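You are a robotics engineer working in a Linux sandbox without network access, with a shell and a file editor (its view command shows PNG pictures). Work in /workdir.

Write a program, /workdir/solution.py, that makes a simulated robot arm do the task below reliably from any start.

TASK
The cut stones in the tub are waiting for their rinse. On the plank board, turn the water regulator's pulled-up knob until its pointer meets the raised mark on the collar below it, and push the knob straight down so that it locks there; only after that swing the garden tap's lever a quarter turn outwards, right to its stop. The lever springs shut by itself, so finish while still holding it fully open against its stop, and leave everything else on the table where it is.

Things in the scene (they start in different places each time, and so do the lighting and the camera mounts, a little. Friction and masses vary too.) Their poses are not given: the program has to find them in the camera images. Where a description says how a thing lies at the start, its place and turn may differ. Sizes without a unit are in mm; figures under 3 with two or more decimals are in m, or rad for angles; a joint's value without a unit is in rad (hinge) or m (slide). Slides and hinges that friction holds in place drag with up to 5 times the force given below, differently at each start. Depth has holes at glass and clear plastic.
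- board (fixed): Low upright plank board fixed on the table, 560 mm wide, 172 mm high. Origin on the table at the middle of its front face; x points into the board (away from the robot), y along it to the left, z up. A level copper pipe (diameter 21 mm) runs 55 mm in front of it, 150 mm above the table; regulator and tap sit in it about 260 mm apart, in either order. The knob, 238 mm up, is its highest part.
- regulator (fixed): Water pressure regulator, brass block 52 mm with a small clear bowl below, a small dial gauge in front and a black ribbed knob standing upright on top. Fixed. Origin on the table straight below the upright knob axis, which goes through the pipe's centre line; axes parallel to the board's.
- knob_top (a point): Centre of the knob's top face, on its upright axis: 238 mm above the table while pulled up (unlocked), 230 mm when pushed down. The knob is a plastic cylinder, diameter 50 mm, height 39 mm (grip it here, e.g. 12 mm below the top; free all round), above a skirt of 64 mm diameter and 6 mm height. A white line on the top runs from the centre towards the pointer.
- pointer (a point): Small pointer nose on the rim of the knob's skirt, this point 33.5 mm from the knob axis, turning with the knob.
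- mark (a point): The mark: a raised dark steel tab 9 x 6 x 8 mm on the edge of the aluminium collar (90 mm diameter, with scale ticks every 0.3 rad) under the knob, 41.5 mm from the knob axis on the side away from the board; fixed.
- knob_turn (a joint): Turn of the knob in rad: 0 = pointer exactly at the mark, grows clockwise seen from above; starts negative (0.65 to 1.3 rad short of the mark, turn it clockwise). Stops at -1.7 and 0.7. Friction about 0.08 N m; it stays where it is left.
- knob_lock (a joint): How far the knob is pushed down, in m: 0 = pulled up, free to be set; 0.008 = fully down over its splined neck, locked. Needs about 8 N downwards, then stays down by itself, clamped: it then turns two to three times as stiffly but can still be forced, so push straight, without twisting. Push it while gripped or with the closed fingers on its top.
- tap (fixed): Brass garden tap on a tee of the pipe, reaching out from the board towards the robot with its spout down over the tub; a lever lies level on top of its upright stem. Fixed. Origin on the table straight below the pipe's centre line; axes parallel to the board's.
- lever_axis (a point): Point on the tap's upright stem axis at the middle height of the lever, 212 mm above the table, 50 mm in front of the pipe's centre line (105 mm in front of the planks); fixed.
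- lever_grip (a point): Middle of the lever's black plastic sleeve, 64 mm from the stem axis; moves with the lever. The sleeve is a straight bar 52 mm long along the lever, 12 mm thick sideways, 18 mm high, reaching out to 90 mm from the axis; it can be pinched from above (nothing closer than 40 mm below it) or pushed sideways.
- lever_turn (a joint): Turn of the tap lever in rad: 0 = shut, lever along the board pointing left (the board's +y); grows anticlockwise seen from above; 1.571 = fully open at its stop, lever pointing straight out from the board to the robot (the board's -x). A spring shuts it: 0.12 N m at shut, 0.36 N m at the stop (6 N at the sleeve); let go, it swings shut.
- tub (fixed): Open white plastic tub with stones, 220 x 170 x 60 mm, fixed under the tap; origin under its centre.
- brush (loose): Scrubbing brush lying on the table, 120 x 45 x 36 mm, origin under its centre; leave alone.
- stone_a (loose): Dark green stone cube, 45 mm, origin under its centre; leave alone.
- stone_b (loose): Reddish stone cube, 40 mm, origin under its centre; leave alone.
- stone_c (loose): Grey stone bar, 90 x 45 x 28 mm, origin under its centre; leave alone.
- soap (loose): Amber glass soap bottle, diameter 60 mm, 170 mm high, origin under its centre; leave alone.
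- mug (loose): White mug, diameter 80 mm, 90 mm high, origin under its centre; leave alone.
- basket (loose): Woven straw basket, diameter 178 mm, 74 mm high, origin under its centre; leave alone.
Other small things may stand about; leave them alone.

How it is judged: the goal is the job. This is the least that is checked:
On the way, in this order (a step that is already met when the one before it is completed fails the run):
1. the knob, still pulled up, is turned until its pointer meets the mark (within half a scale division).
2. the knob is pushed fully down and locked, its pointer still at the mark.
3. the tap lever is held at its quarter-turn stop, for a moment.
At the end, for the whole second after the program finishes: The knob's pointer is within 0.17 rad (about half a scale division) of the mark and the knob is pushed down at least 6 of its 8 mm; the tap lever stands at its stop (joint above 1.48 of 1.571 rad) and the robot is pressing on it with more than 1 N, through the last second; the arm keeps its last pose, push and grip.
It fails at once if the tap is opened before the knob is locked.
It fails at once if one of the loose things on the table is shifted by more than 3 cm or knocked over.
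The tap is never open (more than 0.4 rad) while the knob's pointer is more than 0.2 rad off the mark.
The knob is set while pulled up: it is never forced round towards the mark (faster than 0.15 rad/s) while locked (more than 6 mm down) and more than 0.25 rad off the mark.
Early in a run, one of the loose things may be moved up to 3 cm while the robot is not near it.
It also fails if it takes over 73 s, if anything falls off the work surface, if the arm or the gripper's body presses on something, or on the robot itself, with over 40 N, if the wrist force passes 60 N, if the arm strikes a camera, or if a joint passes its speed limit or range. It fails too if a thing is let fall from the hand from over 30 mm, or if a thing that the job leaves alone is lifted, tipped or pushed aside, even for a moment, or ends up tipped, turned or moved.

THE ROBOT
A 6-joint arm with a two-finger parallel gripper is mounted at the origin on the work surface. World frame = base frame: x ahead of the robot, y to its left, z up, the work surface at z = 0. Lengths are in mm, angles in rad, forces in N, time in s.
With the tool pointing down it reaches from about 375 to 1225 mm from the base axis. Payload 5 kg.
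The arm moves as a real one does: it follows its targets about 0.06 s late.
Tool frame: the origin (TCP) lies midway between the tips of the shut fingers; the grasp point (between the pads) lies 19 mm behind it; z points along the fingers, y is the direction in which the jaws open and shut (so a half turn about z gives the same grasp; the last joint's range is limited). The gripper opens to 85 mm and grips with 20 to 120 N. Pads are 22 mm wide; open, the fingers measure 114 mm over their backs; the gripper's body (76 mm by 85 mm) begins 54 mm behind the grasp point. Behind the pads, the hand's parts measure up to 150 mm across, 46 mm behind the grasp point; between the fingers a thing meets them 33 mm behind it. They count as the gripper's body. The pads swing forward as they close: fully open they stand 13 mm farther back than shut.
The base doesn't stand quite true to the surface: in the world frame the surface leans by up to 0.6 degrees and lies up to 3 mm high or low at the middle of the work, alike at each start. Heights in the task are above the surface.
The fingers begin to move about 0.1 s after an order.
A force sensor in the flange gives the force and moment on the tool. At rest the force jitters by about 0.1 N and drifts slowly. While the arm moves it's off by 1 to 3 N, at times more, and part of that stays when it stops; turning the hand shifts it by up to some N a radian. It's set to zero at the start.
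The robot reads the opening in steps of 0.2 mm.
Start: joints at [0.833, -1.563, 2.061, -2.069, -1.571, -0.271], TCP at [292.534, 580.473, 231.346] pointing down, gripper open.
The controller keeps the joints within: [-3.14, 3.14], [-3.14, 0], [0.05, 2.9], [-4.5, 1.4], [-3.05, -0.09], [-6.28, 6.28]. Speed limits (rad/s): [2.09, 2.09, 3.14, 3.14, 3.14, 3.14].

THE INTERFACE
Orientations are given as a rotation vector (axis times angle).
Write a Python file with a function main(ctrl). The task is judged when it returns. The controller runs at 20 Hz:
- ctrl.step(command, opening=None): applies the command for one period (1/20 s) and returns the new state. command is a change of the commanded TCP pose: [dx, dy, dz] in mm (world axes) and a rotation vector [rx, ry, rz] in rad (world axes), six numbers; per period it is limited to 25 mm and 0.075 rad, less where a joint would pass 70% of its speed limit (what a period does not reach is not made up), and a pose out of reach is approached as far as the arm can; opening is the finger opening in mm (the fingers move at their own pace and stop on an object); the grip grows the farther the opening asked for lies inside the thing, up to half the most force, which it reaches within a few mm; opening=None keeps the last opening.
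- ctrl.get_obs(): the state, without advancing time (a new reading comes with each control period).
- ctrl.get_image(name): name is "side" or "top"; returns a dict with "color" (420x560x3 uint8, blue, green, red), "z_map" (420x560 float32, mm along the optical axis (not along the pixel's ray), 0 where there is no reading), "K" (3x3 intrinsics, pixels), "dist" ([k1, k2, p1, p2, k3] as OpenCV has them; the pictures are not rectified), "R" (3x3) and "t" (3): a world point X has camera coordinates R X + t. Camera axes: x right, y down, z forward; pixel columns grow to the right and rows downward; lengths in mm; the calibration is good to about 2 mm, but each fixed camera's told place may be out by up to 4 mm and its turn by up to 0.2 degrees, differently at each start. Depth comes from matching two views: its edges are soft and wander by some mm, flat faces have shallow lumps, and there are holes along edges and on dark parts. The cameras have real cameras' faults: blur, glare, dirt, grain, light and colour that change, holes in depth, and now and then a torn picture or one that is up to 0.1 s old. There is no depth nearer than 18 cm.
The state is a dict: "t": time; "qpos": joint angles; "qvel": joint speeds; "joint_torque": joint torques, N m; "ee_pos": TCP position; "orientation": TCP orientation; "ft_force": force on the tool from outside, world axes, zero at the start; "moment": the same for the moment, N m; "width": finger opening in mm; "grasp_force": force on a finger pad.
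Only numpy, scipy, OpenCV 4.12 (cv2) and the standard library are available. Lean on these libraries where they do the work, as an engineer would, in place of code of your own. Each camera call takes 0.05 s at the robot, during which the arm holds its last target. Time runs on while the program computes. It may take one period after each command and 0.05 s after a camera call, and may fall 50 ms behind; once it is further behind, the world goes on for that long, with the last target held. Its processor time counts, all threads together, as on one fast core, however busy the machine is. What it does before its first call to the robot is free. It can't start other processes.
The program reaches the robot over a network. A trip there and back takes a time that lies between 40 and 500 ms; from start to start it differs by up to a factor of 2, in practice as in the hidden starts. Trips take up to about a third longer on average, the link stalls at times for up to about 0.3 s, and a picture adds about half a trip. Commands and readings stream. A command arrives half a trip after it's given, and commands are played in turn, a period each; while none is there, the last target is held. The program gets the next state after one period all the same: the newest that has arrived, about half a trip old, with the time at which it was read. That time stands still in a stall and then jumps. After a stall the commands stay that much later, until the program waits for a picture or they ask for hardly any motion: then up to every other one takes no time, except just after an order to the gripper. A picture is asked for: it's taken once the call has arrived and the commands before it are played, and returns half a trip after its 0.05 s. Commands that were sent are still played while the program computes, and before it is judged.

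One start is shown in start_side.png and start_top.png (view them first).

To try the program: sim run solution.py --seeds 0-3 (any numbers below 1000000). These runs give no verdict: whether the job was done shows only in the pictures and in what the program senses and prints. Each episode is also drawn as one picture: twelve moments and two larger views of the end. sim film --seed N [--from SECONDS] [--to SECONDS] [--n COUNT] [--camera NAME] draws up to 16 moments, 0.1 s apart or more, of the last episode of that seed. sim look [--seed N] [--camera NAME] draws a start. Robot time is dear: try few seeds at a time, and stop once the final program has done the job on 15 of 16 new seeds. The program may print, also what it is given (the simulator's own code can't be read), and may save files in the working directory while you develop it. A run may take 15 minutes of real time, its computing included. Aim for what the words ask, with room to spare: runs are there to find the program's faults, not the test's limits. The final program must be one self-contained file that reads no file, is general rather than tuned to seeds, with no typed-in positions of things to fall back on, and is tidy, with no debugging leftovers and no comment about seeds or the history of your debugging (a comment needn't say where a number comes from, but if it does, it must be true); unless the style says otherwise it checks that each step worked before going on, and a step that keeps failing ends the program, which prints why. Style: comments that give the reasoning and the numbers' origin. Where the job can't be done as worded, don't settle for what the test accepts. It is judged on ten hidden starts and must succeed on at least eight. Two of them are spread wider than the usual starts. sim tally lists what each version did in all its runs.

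View /workdir/start_side.png

View /workdir/start_top.png

```bash
cd /workdir; ls -la; sim --help; sim run --help; sim look --help; sim film --help; python3 -V; nproc
```

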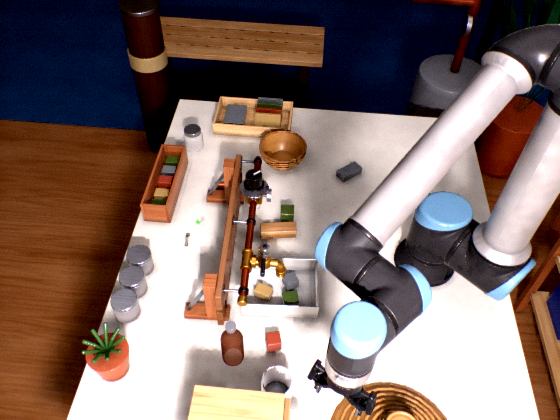

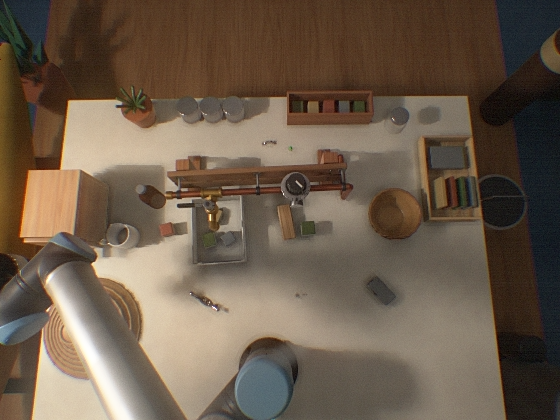

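```text
total 708
drwxr-xr-x  3 agent agent   4096 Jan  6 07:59 .
drwxr-xr-x 23 root  root    4096 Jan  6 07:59 ..
drwxr-xr-x  2 agent agent   4096 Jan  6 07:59 pics
-rw-r--r--  1 agent agent 337037 Jan  1  1970 start_side.png
-rw-r--r--  1 agent agent 372656 Jan  1  1970 start_top.png
usage: sim [-h] {run,look,film,tally} ...

positional arguments:
  {run,look,film,tally}

options:
  -h, --help            show this help message and exit
usage: sim run [-h] [--seeds SEEDS] [--film] program

positional arguments:
  program

options:
  -h, --help     show this help message and exit
  --seeds SEEDS
  --film
usage: sim look [-h] [--seed SEED] [--camera CAMERA]

options:
  -h, --help       show this help message and exit
  --seed SEED
  --camera CAMERA
usage: sim film [-h] [--seed SEED] [--from START] [--to STOP] [--n N]
                [--camera CAMERA]

options:
  -h, --help       show this help message and exit
  --seed SEED
  --from START
  --to STOP
  --n N
  --camera CAMERA
Python 3.13.15
4
```

```bash
cd /workdir; mkdir -p data; cat > cap.py <<'E'
import numpy as np, pickle, time, os
def main(ctrl):
    o=ctrl.get_obs(); print(o)
    ims=[]
    for i in range(4):
        for n in ('top','side'):
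            ims.append((n,ctrl.get_image(n))); print(ctrl.get_obs()['t'])
    k=len(os.listdir('data'))
    pickle.dump(ims,open('data/c%d_%d.pkl'%(k,os.getpid()),'wb'))
    for n,i in ims[:2]: print(n,{k:v for k,v in i.items() if k not in('color','z_map')})
E
time sim run cap.py --seeds 0-3; ls data pics
```

```text
seed 0: ran (3.4 s)
  peaks (forces smoothed over 0.04 s; joint_speed as a share of its limit): {'wrist_N': 0.03, 'joint_speed': 0.0}
  printed:
    {'t': 0.0, 'qpos': array([ 0.83298888, -1.56330604,  2.06122099, -2.06879602, -1.57079948,
           -0.27102887]), 'qvel': array([ 0.00049904, -0.00029677, -0.00134939, -0.00044476, -0.00115597,
            0.00018726]), 'joint_torque': array([-1.30065610e-01, -4.23819428e+01, -4.14011036e+01, -4.11181895e+00,
           -7.67046706e-03,  3.04346260e-03]), 'ee_pos': array([292.53184508, 580.46035241, 231.33640471]), 'orientation': array([-2.67496323e+00, -1.64743664e+00, -1.29268919e-04]), 'ft_force': array([0., 0., 0.]), 'moment': array([-7.95415457e-05, -1.11917496e-03,  6.77000572e-04]), 'grasp_force': 0.0, 'width': 85.32000000000001}
    0.2
    0.4583
    0.7167
    0.9833
    1.25
    1.5083
    1.775
    2.0333
    top {'K': array([[378.09916667,   0.        , 283.57166667],
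           [  0.        , 377.62083333, 209.75083333],
           [  0.        ,   0.        ,   1.        ]]), 'dist': array([-0.0562 ,  0.06441,  0.0006 ,  0.00081, -0.02084]), 'R': array([[-0.02379339, -0.99969277, -0.00694536],
           [-0.97733654,  0.02472196, -0.21024298],
           [ 0.21035009,  0.00178556, -0.97762449]]), 't': array([ -37.24074532,  500.60563949, 1193.24994873])}
    side {'K': array([[532.525 ,   0.    , 272.5875],
           [  0.    , 532.525 , 212.5625],
           [  0.    ,   0.    ,   1.    ]]), 'dist': array([0.0161, 0.    , 0.    , 0.    , 0.    ]), 'R': array([[-0.99713106, -0.07412559,  0.01533095],
           [-0.06473407,  0.73010208, -0.68026499],
           [ 0.03923188, -0.67930579, -0.73280591]]), 't': array([ 471.23590515,  170.69795594, 1689.83825378])}
seed 1: ran (2.98 s)
  peaks (forces smoothed over 0.04 s; joint_speed as a share of its limit): {'wrist_N': 0.03, 'joint_speed': 0.0}
  printed:
    {'t': 0.0, 'qpos': array([ 0.83300234, -1.5632937 ,  2.06120222, -2.06880942, -1.57079567,
           -0.27099326]), 'qvel': array([-3.49264811e-04,  3.01220377e-04, -1.16845992e-03,  1.47275712e-05,
            1.20458362e-03,  1.25761947e-03]), 'joint_torque': array([-1.28406169e-01, -4.23919775e+01, -4.13973162e+01, -4.11068251e+00,
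            7.85673955e-04,  7.10863871e-03]), 'ee_pos': array([292.5333515 , 580.47618337, 231.34195829]), 'orientation': array([-2.67497367e+00, -1.64740221e+00, -1.57549314e-04]), 'ft_force': array([0., 0., 0.]), 'moment': array([0.01297187, 0.00864742, 0.00488794]), 'grasp_force': 0.0, 'width': 85.32000000000001}
    0.1583
    0.375
    0.5833
    0.7917
    1.0083
    1.2167
    1.425
    1.6333
    top {'K': array([[378.09916667,   0.        , 283.57166667],
           [  0.        , 377.62083333, 209.75083333],
           [  0.        ,   0.        ,   1.        ]]), 'dist': array([-0.0562 ,  0.06441,  0.0006 ,  0.00081, -0.02084]), 'R': array([[-0.04014219, -0.9991219 , -0.01200119],
           [-0.97536068,  0.04178953, -0.21662219],
           [ 0.2169335 ,  0.0030098 , -0.97618174]]), 't': array([ -17.88149653,  498.32543883, 1216.15474508])}
    side {'K': array([[532.525 ,   0.    , 272.5875],
           [  0.    , 532.525 , 212.5625],
           [  0.    ,   0.    ,   1.    ]]), 'dist': array([0.0161, 0.    , 0.    , 0.    , 0.    ]), 'R': array([[-0.9990743 , -0.04083561, -0.01352735],
           [-0.02088101,  0.73528115, -0.67744048],
           [ 0.0376101 , -0.67653091, -0.7354532 ]]), 't': array([ 475.69107632,  142.71273386, 1712.45756597])}
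seed 2: ran (3.21 s)
  peaks (forces smoothed over 0.04 s; joint_speed as a share of its limit): {'wrist_N': 0.03, 'joint_speed': 0.0}
  printed:
    {'t': 0.0, 'qpos': array([ 0.83302046, -1.56329324,  2.06121087, -2.06879728, -1.57081032,
           -0.27098246]), 'qvel': array([-0.00050224, -0.00046468,  0.00065916,  0.00050838,  0.00061018,
           -0.00071475]), 'joint_torque': array([-1.30038119e-01, -4.23987228e+01, -4.14014027e+01, -4.11197150e+00,
           -6.97610444e-03, -5.52973530e-03]), 'ee_pos': array([292.52034549, 580.47243411, 231.33482895]), 'orientation': array([-2.67498465e+00, -1.64742247e+00, -1.31838515e-04]), 'ft_force': array([0., 0., 0.]), 'moment': array([-0.00019913,  0.00188453,  0.00142111]), 'grasp_force': 0.0, 'width': 85.32000000000001}
    0.1833
    0.4167
    0.6583
    0.9
    1.1333
    1.375
    1.6167
    1.85
    top {'K': array([[378.09916667,   0.        , 283.57166667],
           [  0.        , 377.62083333, 209.75083333],
           [  0.        ,   0.        ,   1.        ]]), 'dist': array([-0.0562 ,  0.06441,  0.0006 ,  0.00081, -0.02084]), 'R': array([[-0.10481521, -0.9944906 , -0.00148964],
           [-0.97167294,  0.10272913, -0.21283427],
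           [ 0.21181471, -0.02086082, -0.97708718]]), 't': array([   1.34586496,  503.65230013, 1220.39650387])}
    side {'K': array([[532.525 ,   0.    , 272.5875],
           [  0.    , 532.525 , 212.5625],
           [  0.    ,   0.    ,   1.    ]]), 'dist': array([0.0161, 0.    , 0.    , 0.    , 0.    ]), 'R': array([[-0.99702146, -0.07692057,  0.00560629],
           [-0.06037715,  0.7332263 , -0.67729889],
           [ 0.04798754, -0.67562002, -0.7356866 ]]), 't': array([ 484.0616464 ,  174.39629476, 1724.92692306])}
seed 3: ran (3.33 s)
  peaks (forces smoothed over 0.04 s; joint_speed as a share of its limit): {'wrist_N': 0.03, 'joint_speed': 0.0}
  printed:
    {'t': 0.0, 'qpos': array([ 0.8330074 , -1.56329567,  2.06119743, -2.06879881, -1.57077755,
           -0.27100035]), 'qvel': array([-7.04261253e-04,  6.97891278e-04,  1.33226923e-05,  7.52573048e-04,
           -3.75455551e-04, -4.26674769e-04]), 'joint_torque': array([-1.36442885e-01, -4.24100558e+01, -4.14031267e+01, -4.10338631e+00,
           -3.36504025e-03, -1.11487633e-03]), 'ee_pos': array([292.52620006, 580.48084132, 231.34488928]), 'orientation': array([-2.67494975e+00, -1.64740991e+00, -1.43821431e-04]), 'ft_force': array([0., 0., 0.]), 'moment': array([-0.01021204,  0.00159949,  0.00778489]), 'grasp_force': 0.0, 'width': 85.32000000000001}
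    0.1917
    0.4417
    0.7
    0.95
    1.2083
    1.4583
    1.7167
    1.9667
    top {'K': array([[378.09916667,   0.        , 283.57166667],
           [  0.        , 377.62083333, 209.75083333],
           [  0.        ,   0.        ,   1.        ]]), 'dist': array([-0.0562 ,  0.06441,  0.0006 ,  0.00081, -0.02084]), 'R': array([[ 0.02293386, -0.9996644 , -0.01204656],
           [-0.9827141 , -0.02032756, -0.18401028],
           [ 0.18370365,  0.01605839, -0.9828505 ]]), 't': array([ -31.03030312,  479.22590785, 1231.94848297])}
    side {'K': array([[532.525 ,   0.    , 272.5875],
           [  0.    , 532.525 , 212.5625],
           [  0.    ,   0.    ,   1.    ]]), 'dist': array([0.0161, 0.    , 0.    , 0.    , 0.    ]), 'R': array([[-0.9974865 , -0.07034472,  0.00850362],
           [-0.05644191,  0.71626425, -0.69554284],
           [ 0.04283693, -0.69427455, -0.7184343 ]]), 't': array([ 457.76624289,  185.55426233, 1700.85884333])}
4 run
data:
c0_882.pkl
c1_884.pkl
c2_881.pkl
c3_880.pkl

pics:

real	0m10.020s
user	0m0.025s
sys	0m0.004s
```

```bash
cd /workdir; cat > v1.py <<'E'
import numpy as np,cv2,pickle,glob
def cloud(im):
    h,w=im['z_map'].shape
    u,v=np.meshgrid(np.arange(w),np.arange(h))
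    n=cv2.undistortPoints(np.stack([u,v],-1).reshape(-1,1,2).astype(np.float32),im['K'],im['dist']).reshape(h,w,2)
    z=im['z_map'];P=np.dstack([n*z[...,None],z])
    return (P-im['t'])@im['R']
rows=[]
for f in sorted(glob.glob('data/c*.pkl')):
    ims=pickle.load(open(f,'rb'))
    r=[]
    for n,im in ims[:2]:
        W=cloud(im); print(n,-im['R'].T@im['t'])
        z=np.where(im['z_map']>0,W[...,2],-50)
        c=cv2.applyColorMap(np.clip((z+20)/280*255,0,255).astype(np.uint8),cv2.COLORMAP_TURBO);c[im['z_map']==0]=0
        s=(slice(120,270),slice(150,400)) if n=='top' else (slice(130,340),slice(170,340))
        for a in (im['color'],c):
            a=a[s];k=450/a.shape[0]; r.append(cv2.resize(a,None,fx=k,fy=k,interpolation=cv2.INTER_NEAREST)[:450])
    rows.append(np.hstack(r))
cv2.imwrite('o.png',np.vstack(rows))
E
python3 v1.py
```

View /workdir/o.png

```text
top [ 221.50453634  -42.35096711 1294.92180878]
side [ 413.82501135 1073.02163488 1362.54661234]
top [ 231.02844478  -24.94283573 1299.6302513 ]
side [ 410.37440258 1074.75751859 1384.41025747]
top [ 245.34027171  -41.06150775 1298.62986213]
side [ 394.22910932 1080.15856352 1347.12360581]
top [ 237.37387015  -51.73587527 1271.54054773]
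side [ 414.63839909 1058.22061709 1347.2188085 ]
```

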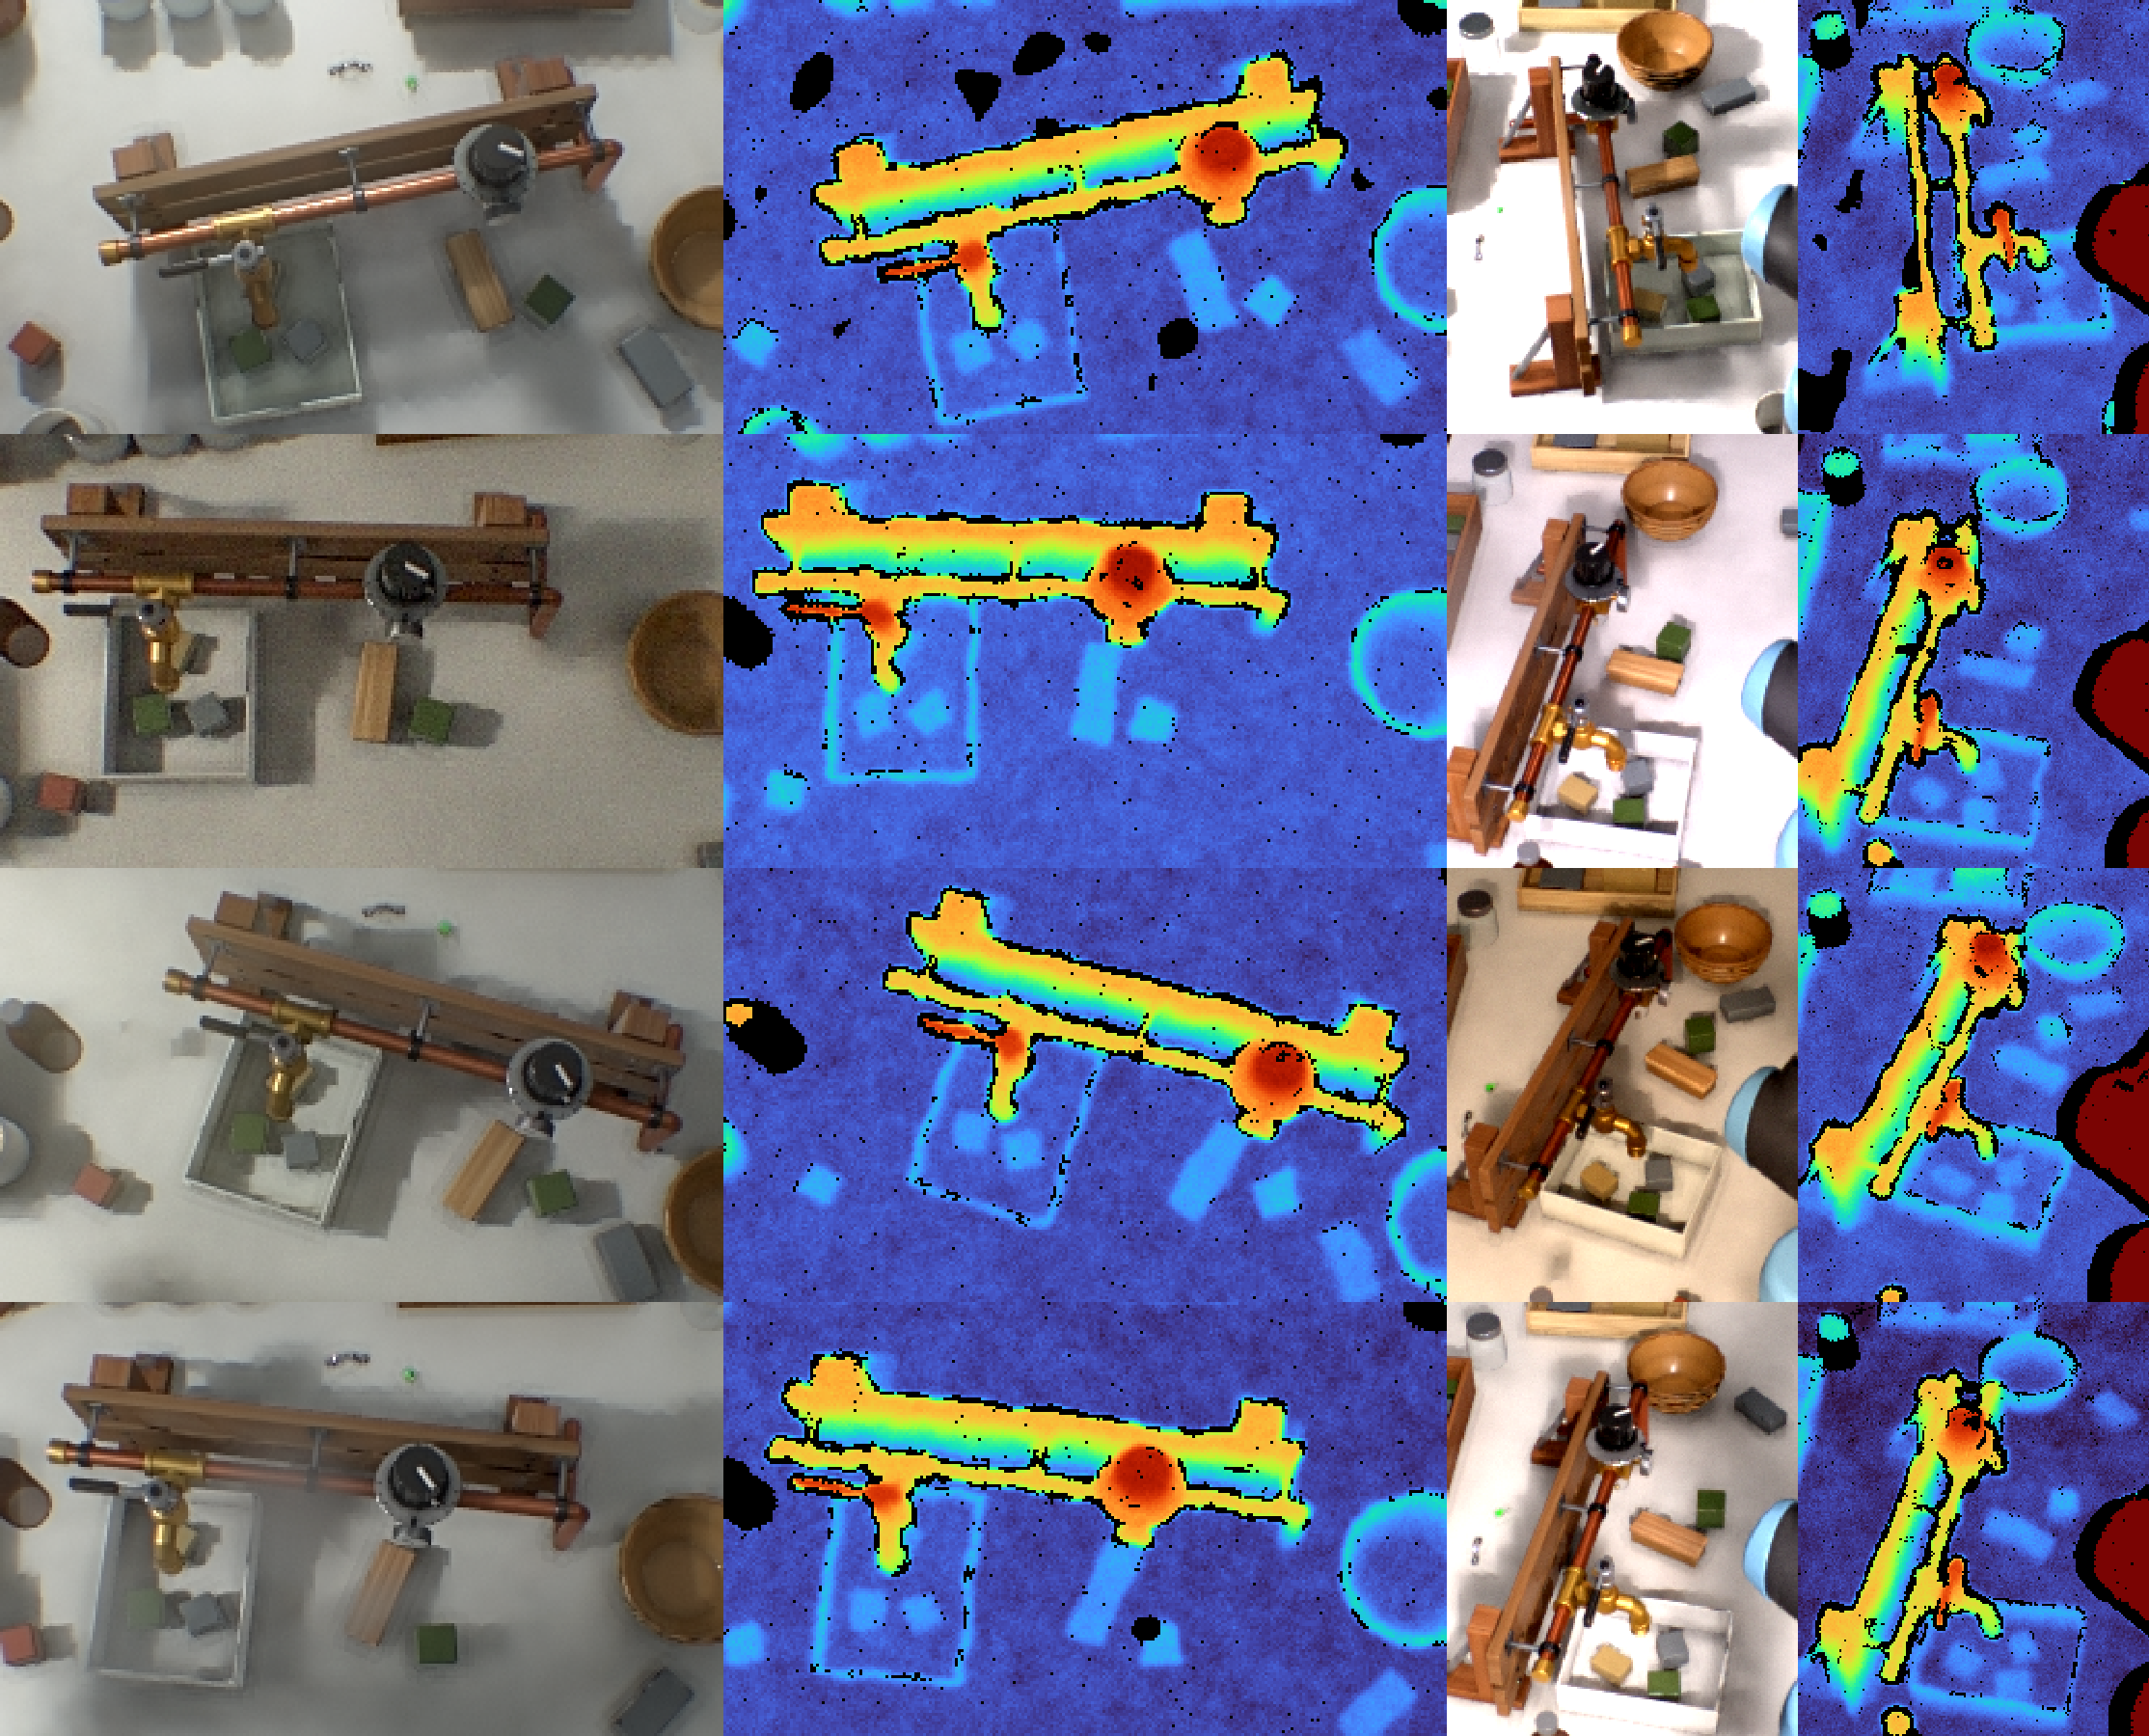

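```bash
cd /workdir; cat > v2.py <<'E'
import numpy as np,cv2,pickle,glob
from scipy import ndimage as ni
exec(open('v1.py').read().split('rows=[]')[0])
def proj(im,P):
    s=P.shape[:-1]
    p,_=cv2.projectPoints(P.reshape(-1,3).astype(float),cv2.Rodrigues(im['R'])[0],im['t'],im['K'],im['dist'])
    return p.reshape(*s,2).astype(np.float32)
def ortho(im,c,z,h=70,res=0.35,img=None):
    g=np.arange(-h,h,res)
    X,Y=np.meshgrid(c[0]-g,c[1]-g,indexing='ij')
    p=proj(im,np.dstack([X,Y,X*0+z]))
    return cv2.remap(im['color'] if img is None else img,p[...,0],p[...,1],cv2.INTER_CUBIC)
if __name__=='__main__':
  rows=[]
  for f in sorted(glob.glob('data/c*.pkl')):
    ims=pickle.load(open(f,'rb'))
    im=ims[0][1];W=cloud(im)
    m=(im['z_map']>0)&(W[...,2]>226)&(W[...,2]<250)&(W[...,0]>400)&(abs(W[...,1])<300)
    c=np.median(W[m],0);print(c,m.sum())
    r=[]
    for n in('top','side'):
        L=[i for k,i in ims if k==n]
        avg=np.mean([i['color'] for i in L],0)
        avg=(255*(avg/255)**.6).astype(np.uint8)
        r+=[ortho(L[0],c,238),ortho(L[0],c,238,img=avg),ortho(L[0],c,195,img=avg)]
    rows.append(np.hstack(r))
  cv2.imwrite('o.png',np.vstack(rows))
E
python3 v2.py
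```

View /workdir/o.png

```text
[ 565.36875819 -156.86961535  237.91603306] 206
[583.25675707 -77.50602887 241.90195395] 227
[ 507.26857546 -188.71460733  238.61343006] 197
[548.49927298 -84.05287496 238.10742794] 240
```

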